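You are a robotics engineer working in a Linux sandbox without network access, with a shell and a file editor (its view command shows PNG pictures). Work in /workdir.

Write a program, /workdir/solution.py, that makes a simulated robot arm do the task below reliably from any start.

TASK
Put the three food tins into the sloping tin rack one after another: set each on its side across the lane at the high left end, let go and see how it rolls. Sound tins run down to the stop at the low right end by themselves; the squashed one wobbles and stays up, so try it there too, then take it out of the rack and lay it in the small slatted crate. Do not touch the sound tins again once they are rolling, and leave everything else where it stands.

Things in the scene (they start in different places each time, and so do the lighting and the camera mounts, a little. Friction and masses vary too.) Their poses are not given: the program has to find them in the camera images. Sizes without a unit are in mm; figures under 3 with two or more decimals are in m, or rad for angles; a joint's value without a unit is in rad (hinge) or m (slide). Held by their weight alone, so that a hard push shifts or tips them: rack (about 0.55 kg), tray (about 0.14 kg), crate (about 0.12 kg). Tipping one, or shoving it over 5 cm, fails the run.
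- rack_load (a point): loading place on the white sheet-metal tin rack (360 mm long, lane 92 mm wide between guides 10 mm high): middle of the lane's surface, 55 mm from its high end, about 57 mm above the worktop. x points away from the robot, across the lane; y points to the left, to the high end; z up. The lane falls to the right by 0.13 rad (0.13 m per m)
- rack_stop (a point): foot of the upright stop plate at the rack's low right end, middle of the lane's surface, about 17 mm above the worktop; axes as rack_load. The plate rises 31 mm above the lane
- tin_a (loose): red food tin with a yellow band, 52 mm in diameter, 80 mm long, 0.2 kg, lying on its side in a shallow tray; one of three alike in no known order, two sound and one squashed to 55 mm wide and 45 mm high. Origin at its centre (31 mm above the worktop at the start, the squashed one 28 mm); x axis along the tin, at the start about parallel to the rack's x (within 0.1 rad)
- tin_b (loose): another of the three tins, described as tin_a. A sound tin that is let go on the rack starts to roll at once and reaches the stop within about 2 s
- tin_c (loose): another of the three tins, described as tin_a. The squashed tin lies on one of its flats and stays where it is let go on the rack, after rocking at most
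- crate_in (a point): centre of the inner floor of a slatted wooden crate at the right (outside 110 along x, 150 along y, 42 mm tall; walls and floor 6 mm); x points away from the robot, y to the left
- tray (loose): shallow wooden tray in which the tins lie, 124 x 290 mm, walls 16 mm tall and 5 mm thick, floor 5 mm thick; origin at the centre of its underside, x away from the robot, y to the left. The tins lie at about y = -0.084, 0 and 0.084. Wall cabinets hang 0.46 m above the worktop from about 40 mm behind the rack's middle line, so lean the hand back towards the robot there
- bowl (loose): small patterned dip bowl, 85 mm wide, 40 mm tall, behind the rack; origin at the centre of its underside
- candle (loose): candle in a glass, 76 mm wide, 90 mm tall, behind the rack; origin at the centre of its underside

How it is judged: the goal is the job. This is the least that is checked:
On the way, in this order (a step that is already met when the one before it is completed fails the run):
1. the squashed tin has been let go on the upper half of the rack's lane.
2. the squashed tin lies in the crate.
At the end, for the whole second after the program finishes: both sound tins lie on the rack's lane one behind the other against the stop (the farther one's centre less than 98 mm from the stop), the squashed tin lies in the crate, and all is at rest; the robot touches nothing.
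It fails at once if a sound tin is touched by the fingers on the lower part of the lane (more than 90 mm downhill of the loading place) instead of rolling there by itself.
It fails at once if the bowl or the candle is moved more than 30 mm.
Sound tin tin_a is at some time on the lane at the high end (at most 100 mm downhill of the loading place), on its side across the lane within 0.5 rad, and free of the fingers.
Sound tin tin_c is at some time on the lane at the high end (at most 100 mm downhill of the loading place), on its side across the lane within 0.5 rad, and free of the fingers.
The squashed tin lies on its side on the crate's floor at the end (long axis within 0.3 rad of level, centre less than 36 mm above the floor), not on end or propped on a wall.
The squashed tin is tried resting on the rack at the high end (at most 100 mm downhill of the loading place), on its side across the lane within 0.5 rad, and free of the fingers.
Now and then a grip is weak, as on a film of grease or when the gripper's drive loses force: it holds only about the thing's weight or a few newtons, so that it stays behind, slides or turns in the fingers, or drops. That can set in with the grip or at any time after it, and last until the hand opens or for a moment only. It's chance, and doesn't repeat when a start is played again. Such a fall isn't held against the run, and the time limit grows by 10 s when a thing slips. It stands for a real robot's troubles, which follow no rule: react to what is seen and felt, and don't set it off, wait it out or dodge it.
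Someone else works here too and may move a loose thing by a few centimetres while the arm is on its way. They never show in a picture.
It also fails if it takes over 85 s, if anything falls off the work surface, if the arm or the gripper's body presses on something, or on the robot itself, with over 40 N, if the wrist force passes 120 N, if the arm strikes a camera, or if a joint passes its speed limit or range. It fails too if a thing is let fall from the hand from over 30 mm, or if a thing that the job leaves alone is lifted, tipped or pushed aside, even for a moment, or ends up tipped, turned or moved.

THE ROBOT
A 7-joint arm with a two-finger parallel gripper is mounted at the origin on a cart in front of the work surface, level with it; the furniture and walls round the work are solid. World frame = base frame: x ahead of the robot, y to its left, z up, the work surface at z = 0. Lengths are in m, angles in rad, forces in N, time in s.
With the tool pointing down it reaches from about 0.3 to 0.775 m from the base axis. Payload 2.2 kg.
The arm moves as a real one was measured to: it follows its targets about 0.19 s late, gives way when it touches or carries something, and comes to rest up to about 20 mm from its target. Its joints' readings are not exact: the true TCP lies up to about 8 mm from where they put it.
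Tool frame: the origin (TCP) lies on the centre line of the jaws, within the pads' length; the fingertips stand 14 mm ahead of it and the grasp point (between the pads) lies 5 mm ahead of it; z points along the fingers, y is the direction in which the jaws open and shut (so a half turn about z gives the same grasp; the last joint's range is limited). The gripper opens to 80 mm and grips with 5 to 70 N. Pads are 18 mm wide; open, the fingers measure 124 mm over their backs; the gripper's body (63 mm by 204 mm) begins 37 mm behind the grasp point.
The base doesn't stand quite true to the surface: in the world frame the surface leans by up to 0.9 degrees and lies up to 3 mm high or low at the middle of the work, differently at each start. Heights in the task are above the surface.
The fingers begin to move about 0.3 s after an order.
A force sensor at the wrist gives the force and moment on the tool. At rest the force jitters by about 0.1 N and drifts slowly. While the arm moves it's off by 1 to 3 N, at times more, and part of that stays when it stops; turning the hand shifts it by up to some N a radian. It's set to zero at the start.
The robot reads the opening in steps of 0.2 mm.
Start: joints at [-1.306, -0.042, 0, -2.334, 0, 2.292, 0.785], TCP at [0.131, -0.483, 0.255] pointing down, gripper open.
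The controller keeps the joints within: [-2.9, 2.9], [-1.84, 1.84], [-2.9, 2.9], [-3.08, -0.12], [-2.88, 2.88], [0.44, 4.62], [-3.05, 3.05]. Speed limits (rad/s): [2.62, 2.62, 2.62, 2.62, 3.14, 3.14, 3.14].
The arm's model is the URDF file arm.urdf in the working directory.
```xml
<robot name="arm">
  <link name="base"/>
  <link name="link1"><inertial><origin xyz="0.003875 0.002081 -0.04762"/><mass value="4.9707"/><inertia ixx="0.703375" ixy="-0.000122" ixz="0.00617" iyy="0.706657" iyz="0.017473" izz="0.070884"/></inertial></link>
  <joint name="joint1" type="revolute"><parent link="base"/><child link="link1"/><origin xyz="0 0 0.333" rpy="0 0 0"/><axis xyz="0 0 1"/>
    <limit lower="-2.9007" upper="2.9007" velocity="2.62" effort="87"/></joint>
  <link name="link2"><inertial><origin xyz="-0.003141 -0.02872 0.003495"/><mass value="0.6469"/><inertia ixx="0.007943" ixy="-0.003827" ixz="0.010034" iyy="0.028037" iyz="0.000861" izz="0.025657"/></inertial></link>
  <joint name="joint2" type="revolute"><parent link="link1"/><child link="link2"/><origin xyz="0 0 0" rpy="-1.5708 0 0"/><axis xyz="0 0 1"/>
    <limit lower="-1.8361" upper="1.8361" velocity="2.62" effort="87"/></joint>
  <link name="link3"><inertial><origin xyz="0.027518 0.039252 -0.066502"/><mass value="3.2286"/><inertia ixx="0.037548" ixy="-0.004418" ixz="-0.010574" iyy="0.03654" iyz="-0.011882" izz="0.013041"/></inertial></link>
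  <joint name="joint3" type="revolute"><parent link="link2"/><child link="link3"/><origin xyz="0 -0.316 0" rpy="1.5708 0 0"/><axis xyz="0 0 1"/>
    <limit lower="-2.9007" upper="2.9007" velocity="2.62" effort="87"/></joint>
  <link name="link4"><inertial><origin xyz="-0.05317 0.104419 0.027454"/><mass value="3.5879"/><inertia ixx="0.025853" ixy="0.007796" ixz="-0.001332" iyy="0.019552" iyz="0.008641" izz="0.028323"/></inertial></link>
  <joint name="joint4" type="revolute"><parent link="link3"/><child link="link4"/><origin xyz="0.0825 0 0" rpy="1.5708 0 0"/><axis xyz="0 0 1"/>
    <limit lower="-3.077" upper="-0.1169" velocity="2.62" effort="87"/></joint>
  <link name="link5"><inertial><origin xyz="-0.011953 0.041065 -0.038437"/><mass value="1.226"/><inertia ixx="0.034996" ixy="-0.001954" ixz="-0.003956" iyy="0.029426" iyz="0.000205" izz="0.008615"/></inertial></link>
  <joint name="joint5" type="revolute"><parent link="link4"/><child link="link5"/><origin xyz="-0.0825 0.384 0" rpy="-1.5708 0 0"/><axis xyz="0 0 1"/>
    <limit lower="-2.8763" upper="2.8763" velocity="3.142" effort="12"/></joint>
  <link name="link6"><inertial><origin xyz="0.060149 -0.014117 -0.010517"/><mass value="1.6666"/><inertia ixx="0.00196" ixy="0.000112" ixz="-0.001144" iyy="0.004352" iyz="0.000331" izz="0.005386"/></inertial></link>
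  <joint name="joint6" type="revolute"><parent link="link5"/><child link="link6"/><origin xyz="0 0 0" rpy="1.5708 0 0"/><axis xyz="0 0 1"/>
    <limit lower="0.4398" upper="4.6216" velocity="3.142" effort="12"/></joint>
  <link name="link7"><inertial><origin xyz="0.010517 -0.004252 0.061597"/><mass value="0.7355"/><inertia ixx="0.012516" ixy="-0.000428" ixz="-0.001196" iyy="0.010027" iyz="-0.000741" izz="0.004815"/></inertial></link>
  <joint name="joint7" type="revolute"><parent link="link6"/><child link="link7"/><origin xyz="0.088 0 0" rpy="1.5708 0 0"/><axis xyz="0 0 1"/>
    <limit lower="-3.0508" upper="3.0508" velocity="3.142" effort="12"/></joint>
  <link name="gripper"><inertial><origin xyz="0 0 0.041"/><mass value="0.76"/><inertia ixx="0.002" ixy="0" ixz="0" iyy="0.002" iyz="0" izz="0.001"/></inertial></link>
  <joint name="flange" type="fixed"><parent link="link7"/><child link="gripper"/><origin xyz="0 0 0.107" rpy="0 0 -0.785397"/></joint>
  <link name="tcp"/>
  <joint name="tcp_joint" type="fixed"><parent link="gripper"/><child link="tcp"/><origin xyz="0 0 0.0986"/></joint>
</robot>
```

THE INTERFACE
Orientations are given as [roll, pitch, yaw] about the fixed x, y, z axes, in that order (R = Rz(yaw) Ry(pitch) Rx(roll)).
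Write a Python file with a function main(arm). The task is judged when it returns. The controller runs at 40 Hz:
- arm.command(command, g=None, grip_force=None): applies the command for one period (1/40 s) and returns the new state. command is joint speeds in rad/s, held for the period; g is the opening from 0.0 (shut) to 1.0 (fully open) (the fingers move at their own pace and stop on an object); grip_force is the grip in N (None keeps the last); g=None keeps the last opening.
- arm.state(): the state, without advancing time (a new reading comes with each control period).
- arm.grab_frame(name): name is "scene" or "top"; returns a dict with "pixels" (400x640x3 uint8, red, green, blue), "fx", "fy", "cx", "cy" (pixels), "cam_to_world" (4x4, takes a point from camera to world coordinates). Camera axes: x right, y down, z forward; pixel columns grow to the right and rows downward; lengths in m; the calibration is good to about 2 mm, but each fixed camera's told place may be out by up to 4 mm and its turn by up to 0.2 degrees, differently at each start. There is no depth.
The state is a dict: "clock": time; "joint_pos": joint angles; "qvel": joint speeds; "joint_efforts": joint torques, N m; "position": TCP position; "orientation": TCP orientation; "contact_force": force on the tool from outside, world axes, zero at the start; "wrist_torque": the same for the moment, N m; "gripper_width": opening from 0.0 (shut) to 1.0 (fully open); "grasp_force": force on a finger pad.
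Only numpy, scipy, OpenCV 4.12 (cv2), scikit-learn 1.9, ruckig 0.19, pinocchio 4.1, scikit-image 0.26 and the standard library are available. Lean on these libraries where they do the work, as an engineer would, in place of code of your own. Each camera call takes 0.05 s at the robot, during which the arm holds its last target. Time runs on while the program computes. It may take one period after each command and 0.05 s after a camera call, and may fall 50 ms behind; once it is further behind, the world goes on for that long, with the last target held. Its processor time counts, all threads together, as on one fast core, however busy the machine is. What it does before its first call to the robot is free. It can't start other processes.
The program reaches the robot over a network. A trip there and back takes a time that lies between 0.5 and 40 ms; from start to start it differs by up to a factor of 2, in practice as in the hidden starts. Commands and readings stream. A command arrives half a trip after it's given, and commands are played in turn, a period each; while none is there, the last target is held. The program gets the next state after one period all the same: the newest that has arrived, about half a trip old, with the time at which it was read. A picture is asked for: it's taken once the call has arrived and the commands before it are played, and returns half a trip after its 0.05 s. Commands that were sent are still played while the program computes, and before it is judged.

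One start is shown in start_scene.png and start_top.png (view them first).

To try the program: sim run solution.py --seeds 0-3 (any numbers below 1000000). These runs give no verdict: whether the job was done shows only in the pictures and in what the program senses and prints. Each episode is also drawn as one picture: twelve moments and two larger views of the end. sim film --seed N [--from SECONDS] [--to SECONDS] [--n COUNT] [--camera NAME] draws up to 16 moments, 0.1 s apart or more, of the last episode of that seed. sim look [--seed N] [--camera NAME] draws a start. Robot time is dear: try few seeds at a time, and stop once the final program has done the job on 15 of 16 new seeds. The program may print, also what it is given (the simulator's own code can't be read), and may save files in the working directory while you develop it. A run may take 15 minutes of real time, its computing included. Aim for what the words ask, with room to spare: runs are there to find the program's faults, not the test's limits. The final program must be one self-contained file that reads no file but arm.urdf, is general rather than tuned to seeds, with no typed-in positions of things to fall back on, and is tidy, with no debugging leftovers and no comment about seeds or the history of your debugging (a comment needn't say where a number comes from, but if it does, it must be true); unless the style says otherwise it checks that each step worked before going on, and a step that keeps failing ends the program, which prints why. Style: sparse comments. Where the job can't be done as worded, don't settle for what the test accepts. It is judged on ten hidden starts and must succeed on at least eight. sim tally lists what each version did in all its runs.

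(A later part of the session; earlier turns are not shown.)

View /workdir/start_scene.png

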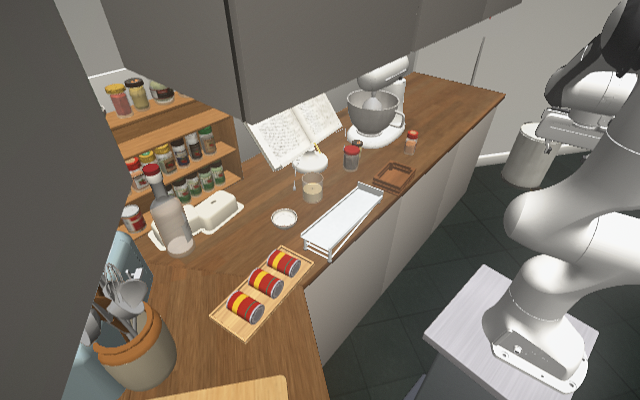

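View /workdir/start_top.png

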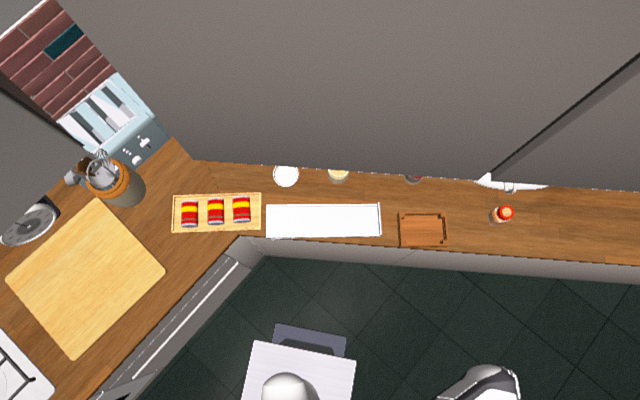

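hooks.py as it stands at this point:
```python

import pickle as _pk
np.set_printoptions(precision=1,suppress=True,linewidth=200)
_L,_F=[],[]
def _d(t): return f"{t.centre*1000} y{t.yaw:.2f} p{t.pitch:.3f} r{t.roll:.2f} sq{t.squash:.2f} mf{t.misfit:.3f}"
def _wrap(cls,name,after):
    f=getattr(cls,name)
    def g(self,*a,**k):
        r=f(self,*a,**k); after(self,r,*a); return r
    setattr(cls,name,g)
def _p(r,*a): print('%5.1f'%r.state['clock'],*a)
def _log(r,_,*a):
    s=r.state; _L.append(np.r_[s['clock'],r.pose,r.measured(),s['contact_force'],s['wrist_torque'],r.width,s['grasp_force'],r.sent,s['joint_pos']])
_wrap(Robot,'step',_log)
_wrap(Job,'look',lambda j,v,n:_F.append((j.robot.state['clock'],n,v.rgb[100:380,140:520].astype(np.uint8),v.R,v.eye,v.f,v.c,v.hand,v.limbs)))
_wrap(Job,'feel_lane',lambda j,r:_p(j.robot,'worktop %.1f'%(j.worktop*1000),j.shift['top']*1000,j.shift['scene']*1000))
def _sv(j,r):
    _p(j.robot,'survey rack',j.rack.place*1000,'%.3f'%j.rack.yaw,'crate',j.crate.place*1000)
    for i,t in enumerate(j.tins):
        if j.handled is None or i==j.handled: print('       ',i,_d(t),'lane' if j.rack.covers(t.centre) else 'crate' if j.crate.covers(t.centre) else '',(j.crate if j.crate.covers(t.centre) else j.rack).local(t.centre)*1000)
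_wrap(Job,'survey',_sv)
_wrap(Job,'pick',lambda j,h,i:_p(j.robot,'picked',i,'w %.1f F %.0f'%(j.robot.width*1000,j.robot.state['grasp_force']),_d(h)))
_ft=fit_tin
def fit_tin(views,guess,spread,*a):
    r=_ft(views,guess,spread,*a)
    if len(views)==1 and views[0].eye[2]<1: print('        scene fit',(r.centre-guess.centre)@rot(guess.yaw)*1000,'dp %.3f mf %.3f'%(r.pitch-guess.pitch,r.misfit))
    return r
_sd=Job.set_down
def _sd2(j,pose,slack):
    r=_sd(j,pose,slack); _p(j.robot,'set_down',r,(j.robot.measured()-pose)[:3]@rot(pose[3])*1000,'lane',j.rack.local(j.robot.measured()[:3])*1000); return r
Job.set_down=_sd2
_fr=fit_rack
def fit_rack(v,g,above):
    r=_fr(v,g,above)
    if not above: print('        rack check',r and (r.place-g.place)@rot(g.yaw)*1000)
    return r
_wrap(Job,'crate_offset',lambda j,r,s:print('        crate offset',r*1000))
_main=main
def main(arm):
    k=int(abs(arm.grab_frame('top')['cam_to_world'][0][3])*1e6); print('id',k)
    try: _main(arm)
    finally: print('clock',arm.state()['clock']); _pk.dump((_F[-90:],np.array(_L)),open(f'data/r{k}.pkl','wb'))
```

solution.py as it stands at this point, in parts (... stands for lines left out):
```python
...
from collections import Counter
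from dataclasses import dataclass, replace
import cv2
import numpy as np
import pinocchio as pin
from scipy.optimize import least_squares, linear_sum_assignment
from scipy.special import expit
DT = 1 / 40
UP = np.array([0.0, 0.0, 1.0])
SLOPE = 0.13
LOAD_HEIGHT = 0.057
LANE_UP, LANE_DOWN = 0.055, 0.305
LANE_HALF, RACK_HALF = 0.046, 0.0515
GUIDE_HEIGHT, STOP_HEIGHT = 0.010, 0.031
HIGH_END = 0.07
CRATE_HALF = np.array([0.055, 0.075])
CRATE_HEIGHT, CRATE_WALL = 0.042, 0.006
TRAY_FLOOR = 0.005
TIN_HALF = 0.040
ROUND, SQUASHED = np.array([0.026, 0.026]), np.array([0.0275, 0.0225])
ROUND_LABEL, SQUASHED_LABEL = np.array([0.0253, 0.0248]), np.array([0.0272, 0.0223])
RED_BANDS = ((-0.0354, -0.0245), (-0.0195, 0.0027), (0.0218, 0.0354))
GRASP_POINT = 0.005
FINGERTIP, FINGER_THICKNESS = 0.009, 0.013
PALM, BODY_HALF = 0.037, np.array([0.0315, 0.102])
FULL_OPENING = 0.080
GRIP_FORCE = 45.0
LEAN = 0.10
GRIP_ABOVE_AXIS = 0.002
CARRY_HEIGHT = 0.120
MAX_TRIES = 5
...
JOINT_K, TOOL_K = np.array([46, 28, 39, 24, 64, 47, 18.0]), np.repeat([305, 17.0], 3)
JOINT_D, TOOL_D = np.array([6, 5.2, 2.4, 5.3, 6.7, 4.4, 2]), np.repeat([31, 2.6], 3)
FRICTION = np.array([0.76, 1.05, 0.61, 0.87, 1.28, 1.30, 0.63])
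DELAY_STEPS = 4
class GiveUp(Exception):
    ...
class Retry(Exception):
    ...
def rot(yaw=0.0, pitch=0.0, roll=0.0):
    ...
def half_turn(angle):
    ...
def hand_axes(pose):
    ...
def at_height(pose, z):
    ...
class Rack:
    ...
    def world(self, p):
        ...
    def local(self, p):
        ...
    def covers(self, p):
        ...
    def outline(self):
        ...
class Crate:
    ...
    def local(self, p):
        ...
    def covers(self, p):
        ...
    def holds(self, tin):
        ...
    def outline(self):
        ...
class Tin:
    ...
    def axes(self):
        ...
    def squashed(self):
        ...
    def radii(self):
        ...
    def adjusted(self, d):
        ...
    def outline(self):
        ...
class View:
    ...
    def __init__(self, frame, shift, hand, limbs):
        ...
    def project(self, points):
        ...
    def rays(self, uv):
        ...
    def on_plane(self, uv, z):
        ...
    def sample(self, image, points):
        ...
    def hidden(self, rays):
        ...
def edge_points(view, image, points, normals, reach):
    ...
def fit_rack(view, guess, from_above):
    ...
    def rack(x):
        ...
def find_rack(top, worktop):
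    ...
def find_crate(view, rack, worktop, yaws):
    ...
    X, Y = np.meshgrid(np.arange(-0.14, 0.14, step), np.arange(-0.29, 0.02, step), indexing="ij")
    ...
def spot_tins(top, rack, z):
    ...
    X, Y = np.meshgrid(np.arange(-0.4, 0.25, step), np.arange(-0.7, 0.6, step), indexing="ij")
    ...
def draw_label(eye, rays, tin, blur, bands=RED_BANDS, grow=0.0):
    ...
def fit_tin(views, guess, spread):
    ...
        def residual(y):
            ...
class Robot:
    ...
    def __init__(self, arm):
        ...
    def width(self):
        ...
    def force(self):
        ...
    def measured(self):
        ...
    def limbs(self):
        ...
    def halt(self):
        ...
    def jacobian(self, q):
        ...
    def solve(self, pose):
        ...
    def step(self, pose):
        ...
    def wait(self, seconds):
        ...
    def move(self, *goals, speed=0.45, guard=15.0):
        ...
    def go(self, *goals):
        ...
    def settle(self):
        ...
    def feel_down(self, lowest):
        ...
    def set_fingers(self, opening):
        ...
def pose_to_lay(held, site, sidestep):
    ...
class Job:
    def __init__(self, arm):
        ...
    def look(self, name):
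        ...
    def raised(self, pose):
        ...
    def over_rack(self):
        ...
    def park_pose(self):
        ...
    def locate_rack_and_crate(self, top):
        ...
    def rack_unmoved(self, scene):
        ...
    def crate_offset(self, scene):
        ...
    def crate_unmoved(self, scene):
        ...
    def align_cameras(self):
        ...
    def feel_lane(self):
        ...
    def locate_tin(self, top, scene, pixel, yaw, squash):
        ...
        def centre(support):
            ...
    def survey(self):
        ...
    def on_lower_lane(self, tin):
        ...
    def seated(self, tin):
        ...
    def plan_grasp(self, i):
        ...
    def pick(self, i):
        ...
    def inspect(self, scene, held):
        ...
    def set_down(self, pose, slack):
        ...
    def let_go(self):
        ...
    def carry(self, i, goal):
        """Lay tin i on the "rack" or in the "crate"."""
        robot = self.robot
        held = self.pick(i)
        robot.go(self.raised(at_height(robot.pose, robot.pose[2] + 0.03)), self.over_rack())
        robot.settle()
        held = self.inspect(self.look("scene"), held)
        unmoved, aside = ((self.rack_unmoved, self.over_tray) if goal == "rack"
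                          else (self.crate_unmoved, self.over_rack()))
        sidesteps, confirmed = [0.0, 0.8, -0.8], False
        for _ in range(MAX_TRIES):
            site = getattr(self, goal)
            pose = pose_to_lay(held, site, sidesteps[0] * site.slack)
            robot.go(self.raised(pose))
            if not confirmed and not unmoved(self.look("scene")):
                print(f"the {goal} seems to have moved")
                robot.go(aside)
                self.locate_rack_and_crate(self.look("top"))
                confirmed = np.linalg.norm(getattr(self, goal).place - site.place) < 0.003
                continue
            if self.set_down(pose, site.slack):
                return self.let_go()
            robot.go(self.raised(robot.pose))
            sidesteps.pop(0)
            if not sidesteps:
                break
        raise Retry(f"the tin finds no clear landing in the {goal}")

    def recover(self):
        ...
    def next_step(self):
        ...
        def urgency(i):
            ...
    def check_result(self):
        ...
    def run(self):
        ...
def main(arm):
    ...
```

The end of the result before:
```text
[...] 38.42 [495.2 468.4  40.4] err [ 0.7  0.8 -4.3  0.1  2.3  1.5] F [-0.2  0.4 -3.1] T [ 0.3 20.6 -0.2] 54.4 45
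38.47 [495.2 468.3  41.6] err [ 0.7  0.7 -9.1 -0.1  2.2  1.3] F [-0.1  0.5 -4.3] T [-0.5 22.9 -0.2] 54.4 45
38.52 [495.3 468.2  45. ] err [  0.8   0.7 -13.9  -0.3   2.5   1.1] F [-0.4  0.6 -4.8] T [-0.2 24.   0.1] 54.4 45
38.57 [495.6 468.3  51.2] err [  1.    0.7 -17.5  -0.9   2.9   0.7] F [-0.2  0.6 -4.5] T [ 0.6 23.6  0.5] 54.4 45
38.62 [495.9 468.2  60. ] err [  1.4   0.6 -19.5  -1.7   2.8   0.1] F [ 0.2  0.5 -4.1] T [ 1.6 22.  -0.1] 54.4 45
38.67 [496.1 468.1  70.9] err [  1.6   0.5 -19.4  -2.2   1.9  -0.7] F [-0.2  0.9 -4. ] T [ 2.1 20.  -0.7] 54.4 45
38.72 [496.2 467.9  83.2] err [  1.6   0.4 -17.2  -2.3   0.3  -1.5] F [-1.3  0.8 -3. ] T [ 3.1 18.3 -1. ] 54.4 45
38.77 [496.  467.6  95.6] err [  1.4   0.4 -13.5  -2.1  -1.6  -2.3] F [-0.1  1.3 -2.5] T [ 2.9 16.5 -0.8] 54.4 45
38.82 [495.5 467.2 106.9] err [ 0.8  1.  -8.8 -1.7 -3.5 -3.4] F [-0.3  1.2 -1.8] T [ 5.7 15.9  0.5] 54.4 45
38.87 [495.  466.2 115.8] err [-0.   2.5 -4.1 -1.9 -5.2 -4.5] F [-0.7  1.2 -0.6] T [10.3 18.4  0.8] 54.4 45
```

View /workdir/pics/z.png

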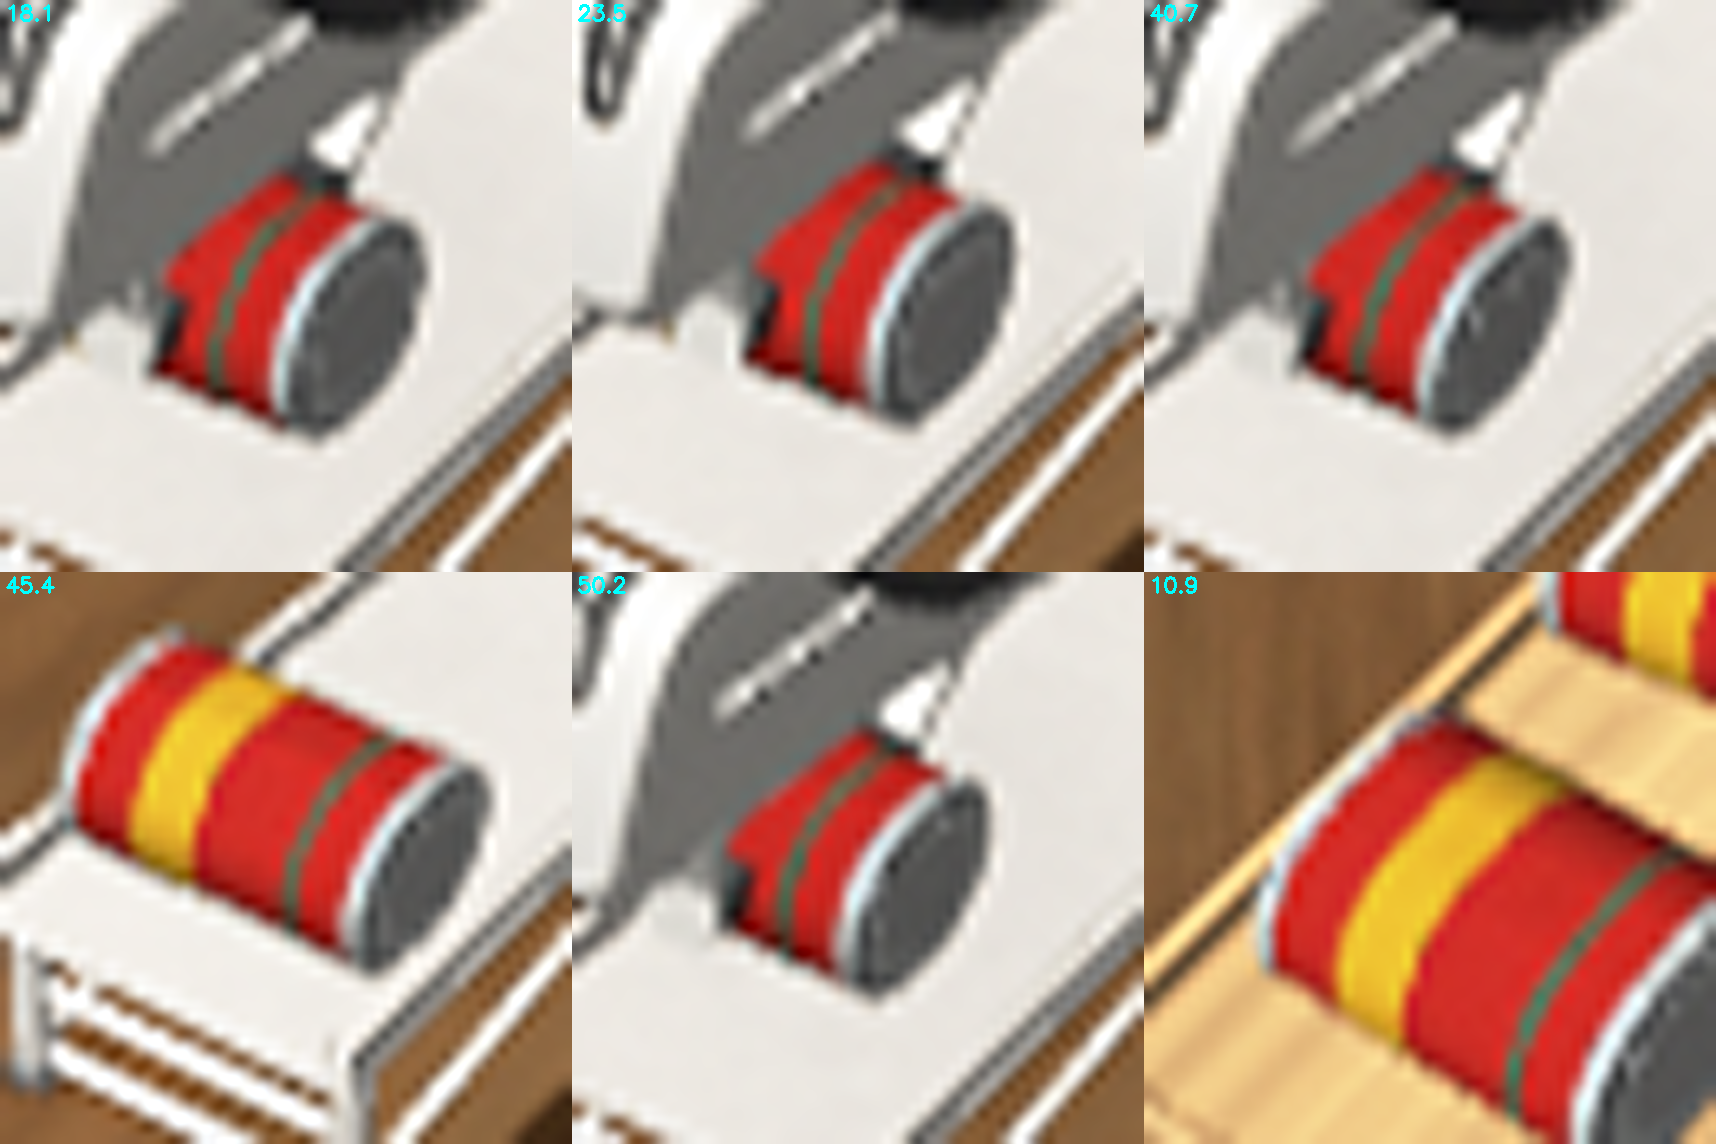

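```bash
cd /workdir; python3 - <<'E'
s=open('solution.py').read()
def R(a,b):
    global s
    assert s.count(a)==1,(a,s.count(a)); s=s.replace(a,b)
R("            if self.set_down(pose, site.slack):","""            # The squashed tin bears early when it has turned a little about its axis.
            if self.set_down(pose, site.slack + 0.003 * held.squash):""")
open('solution.py','w').write(s)
E
cat > go.sh <<'E'
cat solution.py hooks.py > dev.py; sim run dev.py --seeds $1 > last.txt; grep -v -e 'rack check' -e 'crate offset' -e 'drawn' -e printed -e 'survey rack' last.txt | sed 's/peaks (.*limit)//'
E
rm data/r*.pkl; sh go.sh 4-9
```

```text
seed 4: ran (56.79 s, 0.67 s of it while the program computed)
  : {'wrist_N': 5.46, 'joint_speed': 0.5}
    id 317296
      5.2 worktop 6.9 [ 1.5 -4.   6.9] [-1.5  4.   6.9]
            0 [530.5 384.2  35.2] y0.31 p0.000 r0.00 sq-0.22 mf0.023  [ 53.3 243.2 -60.8]
            1 [540.6 298.7  36.4] y0.26 p0.000 r0.00 sq-0.21 mf0.023  [ 46.3 158.3 -48.4]
            2 [507.5 465.8  31.8] y0.36 p0.000 r0.00 sq0.93 mf0.023  [ 46.8 326.6 -75.1]
            scene fit [-0.3  0.3  0. ] dp 0.000 mf 0.032
     11.8 picked 2 w 54.4 F 45 [-0.7 -0.  -2.4] y0.00 p0.101 r0.04 sq1.00 mf0.023
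            scene fit [ 1.3 -3.4  0.3] dp 0.000 mf 0.077
     17.0 set_down True [ 1.1 -0.1 -2.7] lane [ 0.3 -0.4 21.6]
            2 [525.8 125.9  87.7] y0.17 p0.000 r0.13 sq1.00 mf0.026 lane [-2.1 -0.2 24. ]
    this tin stays at the high end: it is the squashed one
            scene fit [0.4 0.9 0. ] dp 0.000 mf 0.066
     23.1 picked 2 w 54.4 F 45 [-1.4 -0.  -2.9] y0.00 p0.102 r-0.00 sq1.00 mf0.026
            scene fit [ 1.2  0.2 -0. ] dp 0.000 mf 0.084
     29.1 set_down True [ 0.6 -0.7  3.1] lane [ -33.2 -447.2   36. ]
            2 [ 581.6 -314.    35.9] y0.18 p0.000 r0.00 sq1.00 mf0.022 crate [-0.1  1.9 23. ]
            scene fit [-0.   0.2  0. ] dp 0.000 mf 0.048
     36.7 picked 1 w 51.0 F 45 [-0.7  0.  -4.1] y-0.00 p0.100 r0.06 sq0.00 mf0.024
            scene fit [ 0.6 -2.2  0.2] dp 0.000 mf 0.093
     41.2 set_down True [ 1.1 -0.2 -1. ] lane [ 0.9 -0.1 28.7]
            1 [ 585.1 -151.1   52.1] y0.20 p0.000 r0.13 sq0.00 mf0.024 lane [   1.8 -275.9   24.1]
            scene fit [-0.2  0.3  0. ] dp 0.000 mf 0.033
     48.2 picked 0 w 51.0 F 45 [-1.6 -0.  -3. ] y0.00 p0.103 r-0.00 sq0.00 mf0.023
            scene fit [ 0.8 -3.8  0.3] dp 0.000 mf 0.076
     52.9 set_down True [ 1.2 -0.3 -2.4] lane [ 1.7 -0.5 26. ]
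            0 [ 576.1 -106.7   58.8] y0.18 p0.000 r0.13 sq0.00 mf0.051 lane [   1.9 -226.1   24.4]
    done: two tins at the stop, the squashed one in the crate
    clock 55.4917
seed 5: ran (57.16 s, 0.66 s of it while the program computed)
  : {'wrist_N': 5.81, 'joint_speed': 0.5}
    id 278680
      5.5 worktop 1.7 [ 1.  -1.2  1.7] [-1.   1.2  1.7]
            0 [531.1 308.   30.1] y0.23 p0.000 r0.00 sq0.66 mf0.036  [ 39.4 156.2 -49.2]
            1 [513.9 386.6  33.6] y0.23 p0.000 r0.00 sq-0.27 mf0.030  [ 39.  236.4 -56.3]
            2 [499.6 467.9  33.8] y0.40 p0.000 r0.00 sq-0.15 mf0.032  [ 42.  318.2 -66.8]
            scene fit [-0.3  0.   0. ] dp 0.000 mf 0.031
     11.7 picked 1 w 51.0 F 45 [-1.3 -0.  -2.7] y0.00 p0.103 r-0.00 sq0.00 mf0.030
            scene fit [ 0.9 -3.5  0.2] dp 0.000 mf 0.067
     16.3 set_down True [ 1.  -0.1 -2.8] lane [ 1.1 -0.4 25.4]
            1 [ 584.9 -133.9   46.8] y0.20 p0.000 r0.13 sq0.00 mf0.055 lane [  -0.2 -275.3   24. ]
            scene fit [-0.   0.1  0. ] dp 0.000 mf 0.022
     23.0 picked 0 w 54.6 F 45 [-0.5 -0.  -2.3] y0.00 p0.100 r-0.00 sq1.00 mf0.036
            scene fit [ 0.9 -2.5  0.2] dp 0.000 mf 0.067
     27.5 set_down True [ 0.9  0.1 -1.4] lane [ 0.4 -0.1 22.9]
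            0 [527.6 132.6  81.3] y0.21 p0.000 r0.13 sq1.00 mf0.039 lane [-0.5 -0.6 22.9]
    this tin stays at the high end: it is the squashed one
            scene fit [0.3 0.6 0. ] dp 0.000 mf 0.067
     33.7 picked 0 w 54.6 F 45 [-1.3 -0.  -2.8] y0.00 p0.102 r-0.00 sq1.00 mf0.039
            scene fit [ 0.7 -0.8  0. ] dp 0.000 mf 0.078
     40.1 set_down True [ 0.6 -0.7 -4.2] lane [ -44.3 -453.7   29.2]
            0 [ 576.1 -313.5   30.7] y0.16 p0.000 r0.00 sq1.00 mf0.049 crate [-1.4  2.6 23. ]
            scene fit [-0.4 -0.1  0. ] dp 0.000 mf 0.040
     48.3 picked 2 w 51.0 F 45 [-1.5 -0.  -3. ] y-0.00 p0.103 r-0.00 sq0.00 mf0.032
            scene fit [ 1.6 -4.3  0.3] dp 0.000 mf 0.070
     53.2 set_down True [ 1.   0.  -3.8] lane [ 0.6 -0.5 24.5]
            2 [570.9 -90.   53.3] y0.20 p0.000 r0.13 sq0.00 mf0.077 lane [  -4.9 -225.6   24. ]
    done: two tins at the stop, the squashed one in the crate
    clock 55.8583
seed 6: ran (65.03 s, 0.79 s of it while the program computed)
  : {'wrist_N': 6.13, 'joint_speed': 0.5}
    id 301626
      5.3 worktop 5.9 [ 3.7 -1.2  5.9] [-3.7  1.2  5.9]
            0 [536.9 290.9  37.3] y0.41 p0.000 r0.00 sq-0.37 mf0.037  [ 47.  159.1 -46.7]
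            1 [506.2 451.   35.5] y0.34 p0.000 r0.00 sq0.89 mf0.041  [ 52.2 320.5 -69.6]
            2 [518.2 367.   37.6] y0.35 p0.000 r0.00 sq-0.32 mf0.036  [ 45.5 236.9 -56.5]
            scene fit [0.2 0.4 0. ] dp 0.000 mf 0.030
     11.8 picked 1 w 54.6 F 45 [-1.2 -0.  -2.7] y-0.00 p0.102 r0.02 sq1.00 mf0.041
    trying again: the tin slipped out of the fingers
            1 [505.7 451.1  36.3] y0.30 p0.000 r0.00 sq1.00 mf0.039  [ 51.7 320.8 -68.8]
            scene fit [0.3 0.5 0. ] dp 0.000 mf 0.023
     20.6 picked 1 w 54.6 F 45 [-1.1 -0.  -2.8] y0.00 p0.102 r-0.00 sq1.00 mf0.039
            scene fit [ 0.8 -1.4  0.1] dp 0.000 mf 0.042
     25.4 set_down True [ 1.  -0.1  0.7] lane [ 1.  -0.  25.8]
            1 [528.1 117.5  87.1] y0.23 p0.000 r0.13 sq1.00 mf0.026 lane [ 0.5 -0.3 24.4]
    this tin stays at the high end: it is the squashed one
            scene fit [0.4 0.4 0. ] dp 0.000 mf 0.043
     31.6 picked 1 w 54.4 F 45 [-1.4 -0.  -2.9] y0.00 p0.102 r-0.00 sq1.00 mf0.026
            scene fit [ 0.5  0.2 -0. ] dp 0.000 mf 0.053
     37.7 set_down True [ 0.5 -0.6  1.3] lane [ -27.7 -427.5   31.6]
            1 [ 595.2 -301.6   34.9] y0.22 p0.000 r0.00 sq1.00 mf0.024 crate [ 2.4  0.4 23. ]
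            scene fit [0.3 0.3 0. ] dp 0.000 mf 0.026
     45.1 picked 0 w 51.0 F 45 [-1.2 -0.  -4.3] y-0.00 p0.101 r0.04 sq0.00 mf0.037
            scene fit [-0.   0.6 -0.1] dp 0.000 mf 0.064
     49.6 set_down True [ 0.9 -0.1  1.3] lane [ 1.6  0.3 31.9]
            0 [ 587.  -158.5   51.1] y0.22 p0.000 r0.13 sq0.00 mf0.021 lane [  -3.  -276.3   24.1]
            scene fit [0.3 0.2 0. ] dp 0.000 mf 0.029
     56.5 picked 2 w 51.0 F 45 [-0.6 -0.  -2.3] y0.00 p0.100 r-0.00 sq0.00 mf0.036
            scene fit [ 0.7 -2.8  0.2] dp 0.000 mf 0.044
     61.1 set_down True [ 1.  -0.2 -0.5] lane [ 0.6 -0.3 27.3]
            2 [ 582.4 -110.5   57.2] y0.22 p0.000 r0.13 sq0.00 mf0.057 lane [   2.9 -225.1   23.6]
    done: two tins at the stop, the squashed one in the crate
    clock 63.7333
seed 7: ran (56.37 s, 0.68 s of it while the program computed)
  : {'wrist_N': 5.41, 'joint_speed': 0.5}
    id 295949
      5.5 worktop 3.9 [-0.1 -1.3  3.9] [0.1 1.3 3.9]
            0 [497.2 455.5  42.2] y0.22 p0.000 r0.00 sq-0.00 mf0.043  [ 39.  302.3 -58.4]
            1 [527.  380.5  36.4] y0.40 p0.000 r0.00 sq0.80 mf0.045  [ 52.6 222.7 -53.8]
            2 [534.3 293.   37.6] y0.31 p0.000 r0.00 sq-0.27 mf0.042  [ 41.6 136.5 -41.3]
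            scene fit [0.2 0.5 0. ] dp 0.000 mf 0.045
     11.5 picked 1 w 54.6 F 45 [-1.4 -0.  -4.4] y0.00 p0.102 r-0.02 sq1.00 mf0.045
            scene fit [ 1.4  1.5 -0.2] dp 0.000 mf 0.125
            scene fit [-0.2  1.4 -1.3] dp 0.452 mf 0.382
            scene fit [14.6  0.3 -0.1] dp -0.240 mf 0.121
            scene fit [ 3.3 -0.5 -0.2] dp 0.139 mf 0.121
            scene fit [ 2.9 -0.1 -0.3] dp -0.246 mf 0.121
            scene fit [-8.4 -0.8 -0.4] dp 0.135 mf 0.121
            scene fit [ 7.5 -1.4  0.4] dp -0.274 mf 0.263
     16.0 set_down True [0.5 0.  4.2] lane [ 0.1  0.5 31.5]
            1 [524.  141.7  83.9] y0.18 p0.000 r0.13 sq1.00 mf0.034 lane [ 0.2 -2.3 23.5]
    this tin stays at the high end: it is the squashed one
            scene fit [0.1 1.1 0. ] dp 0.000 mf 0.070
     22.2 picked 1 w 54.4 F 45 [-1.3 -0.  -2.9] y0.00 p0.102 r-0.00 sq1.00 mf0.034
            scene fit [ 0.9  0.7 -0.1] dp 0.000 mf 0.110
     28.4 set_down True [ 0.6 -0.9 -3.2] lane [ -33.7 -440.2   28.8]
            1 [ 580.8 -287.9   32.9] y0.25 p0.000 r0.00 sq1.00 mf0.022 crate [ 1.1  2.  23. ]
            scene fit [0.1 0.4 0. ] dp 0.000 mf 0.059
     36.0 picked 2 w 51.2 F 44 [-0.5  0.  -2.1] y-0.00 p0.100 r0.12 sq0.00 mf0.041
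            scene fit [-0.  -0.2 -0. ] dp 0.000 mf 0.103
     40.6 set_down True [ 1.1 -0.4  0.4] lane [ 1.5 -0.1 28.6]
            2 [ 586.6 -132.    48.9] y0.21 p0.000 r0.13 sq0.00 mf0.029 lane [   3.8 -276.1   24. ]
            scene fit [0.3 0.5 0. ] dp 0.000 mf 0.018
     47.7 picked 0 w 51.2 F 45 [-1.4 -0.  -3.2] y0.00 p0.103 r-0.00 sq0.00 mf0.043
            scene fit [ 0.2  2.5 -0.3] dp 0.000 mf 0.118
            scene fit [-1.1  1.8 -1.4] dp 0.308 mf 0.436
            scene fit [13.6  1.2 -0.2] dp -0.244 mf 0.112
            scene fit [ 2.1  0.5 -0.3] dp 0.143 mf 0.112
            scene fit [ 1.8  0.8 -0.4] dp -0.247 mf 0.111
            scene fit [-9.7  0.2 -0.5] dp 0.139 mf 0.112
            scene fit [ 6.8 -3.1  0.8] dp -0.276 mf 0.259
     52.5 set_down True [ 1.1 -0.1  1.8] lane [ 2.   0.1 31.8]
            0 [576.1 -87.8  55.2] y0.19 p0.000 r0.13 sq0.00 mf0.059 lane [   2.5 -226.3   23.9]
    done: two tins at the stop, the squashed one in the crate
    clock 55.0667
seed 8: ran (76.83 s, 0.91 s of it while the program computed)
  : {'wrist_N': 5.4, 'joint_speed': 0.57}; upsets: ['rack was moved 16 mm at 2.9 s']
    id 285647
    the rack is no longer where it was seen
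      9.2 worktop 2.9 [ 1.1 -2.   2.9] [-1.1  2.   2.9]
            0 [510.8 374.3  30.9] y0.35 p0.000 r0.00 sq0.78 mf0.035  [ 33.2 206.8 -56.3]
            1 [504.  455.6  34.2] y0.28 p0.000 r0.00 sq-0.05 mf0.035  [ 46.  287.1 -63.4]
            2 [528.2 288.4  33.9] y0.30 p0.000 r0.00 sq-0.27 mf0.034  [ 29.6 120.4 -41.9]
            scene fit [0.4 0.2 0. ] dp 0.000 mf 0.038
     15.2 picked 0 w 54.4 F 45 [-0.8 -0.  -4.1] y0.00 p0.100 r-0.00 sq1.00 mf0.035
    trying again: the tin slipped out of the fingers
            0 [512.4 372.   31.5] y0.30 p0.000 r0.00 sq1.00 mf0.038  [ 34.4 204.2 -55.4]
            scene fit [0.5 0.3 0. ] dp 0.000 mf 0.032
     23.2 picked 0 w 54.4 F 45 [-1.1 -0.  -4.3] y0.00 p0.101 r-0.00 sq1.00 mf0.038
            scene fit [ 1.3 -3.1  0.1] dp 0.000 mf 0.098
     27.7 set_down True [ 1.3  0.1 -0.1] lane [ 0.6  0.  26.3]
            0 [530.6 154.1  82.6] y0.22 p0.000 r0.13 sq1.00 mf0.035 lane [-0.  -3.3 23.4]
    this tin stays at the high end: it is the squashed one
            scene fit [0.7 0.3 0. ] dp 0.000 mf 0.070
     33.8 picked 0 w 54.4 F 45 [-1.5 -0.  -3. ] y0.00 p0.103 r-0.00 sq1.00 mf0.035
            scene fit [ 0.8 -2.7  0.1] dp 0.000 mf 0.091
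     39.9 set_down True [ 0.7 -0.6  3.2] lane [ -55.9 -479.3   39.9]
            0 [ 590.7 -320.8   31.9] y0.22 p0.000 r0.00 sq1.00 mf0.034 crate [ 1.8 -1.9 23. ]
            scene fit [0.4 0.1 0. ] dp 0.000 mf 0.049
     47.5 picked 2 w 51.2 F 45 [-0.6  0.  -2.1] y0.00 p0.100 r0.14 sq0.00 mf0.035
            scene fit [ 0.5 -4.6  0.3] dp 0.000 mf 0.095
     52.2 set_down True [ 0.9 -0.1  0.2] lane [ 0.7  0.1 27.5]
            2 [ 599.4 -114.2   48.1] y0.24 p0.000 r0.13 sq0.00 mf0.042 lane [   1.9 -275.5   24.1]
            scene fit [0.5 0.1 0. ] dp 0.000 mf 0.020
     59.3 picked 1 w 51.0 F 45 [-1.2 -0.  -3. ] y0.00 p0.103 r-0.00 sq0.00 mf0.035
    trying again: the tin slipped out of the fingers
            1 [502.  468.6  34.6] y0.24 p0.000 r0.00 sq0.00 mf0.035  [ 48.  306.9 -65.7]
            scene fit [0.4 0.3 0. ] dp 0.000 mf 0.018
     68.1 picked 1 w 51.0 F 45 [-1.1 -0.  -2.9] y0.00 p0.102 r-0.00 sq0.00 mf0.035
            scene fit [ 0.7 -4.   0.2] dp 0.000 mf 0.098
     72.9 set_down True [ 1.1 -0.1 -0.2] lane [ 1.2 -0.2 28.1]
            1 [590.2 -69.1  54.3] y0.23 p0.000 r0.13 sq0.00 mf0.071 lane [   4.1 -226.    23.9]
    done: two tins at the stop, the squashed one in the crate
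    clock 75.525
seed 9: ran (59.59 s, 0.67 s of it while the program computed)
  : {'wrist_N': 5.02, 'joint_speed': 0.5}; upsets: ['rack was moved 22 mm at 2.8 s']
    id 287587
    the rack is no longer where it was seen
      9.1 worktop 3.9 [-3.5  0.7  3.9] [ 3.5 -0.7  3.9]
            0 [522.1 296.8  31.7] y0.36 p0.000 r0.00 sq0.82 mf0.026  [ 35.2 187.1 -53.8]
            1 [493.  461.9  34.7] y0.41 p0.000 r0.00 sq-0.13 mf0.025  [ 46.7 353.3 -72.6]
            2 [510.4 379.2  34.9] y0.37 p0.000 r0.00 sq-0.18 mf0.025  [ 43.6 269.5 -61.4]
            scene fit [ 0.4 -0.2  0. ] dp 0.000 mf 0.028
     15.1 picked 0 w 54.4 F 45 [-0.3  0.  -2. ] y0.00 p0.100 r-0.02 sq1.00 mf0.026
            scene fit [ 1.   2.7 -0.3] dp 0.000 mf 0.068
     19.4 set_down True [ 1.3 -0.1  0.5] lane [ 0.4 -0.1 25.6]
            0 [535.2 101.4  84.1] y0.25 p0.000 r0.13 sq1.00 mf0.028 lane [ 0.8  2.7 23.1]
    this tin stays at the high end: it is the squashed one
            scene fit [0.6 0.4 0. ] dp 0.000 mf 0.056
     25.5 picked 0 w 54.4 F 45 [-1.4 -0.  -2.9] y0.00 p0.102 r-0.00 sq1.00 mf0.028
            scene fit [ 2.5  2.6 -0.3] dp 0.000 mf 0.067
     31.1 set_down True [ 0.1 -0.1  1.9] lane [ -43.  -388.3   27.7]
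            0 [ 586.8 -282.9   32.9] y0.24 p0.000 r0.00 sq1.00 mf0.027 crate [ 0.6  2.6 23. ]
            scene fit [ 0.4 -0.2  0. ] dp 0.000 mf 0.037
     38.9 picked 2 w 51.0 F 45 [-0.5 -0.  -2.1] y-0.00 p0.100 r-0.00 sq0.00 mf0.024
            scene fit [ 1.   2.9 -0.3] dp 0.000 mf 0.083
     43.6 set_down True [ 1.2 -0.3  0.1] lane [ 0.5 -0.3 28.9]
            2 [ 607.  -174.8   48.9] y0.24 p0.000 r0.13 sq0.00 mf0.031 lane [   3.9 -276.7   24.2]
            scene fit [ 0.4 -0.2  0. ] dp 0.000 mf 0.036
     51.0 picked 1 w 51.0 F 45 [-1.4 -0.  -2.9] y-0.00 p0.103 r-0.00 sq0.00 mf0.025
            scene fit [ 1.4  2.2 -0.3] dp 0.000 mf 0.080
     55.7 set_down True [ 1.1 -0.4  4.2] lane [ 0.8  0.2 33.8]
            1 [ 588.3 -129.5   55.1] y0.23 p0.000 r0.13 sq0.00 mf0.061 lane [  -3.3 -226.3   23.8]
    done: two tins at the stop, the squashed one in the crate
    clock 58.2917
6 run
```

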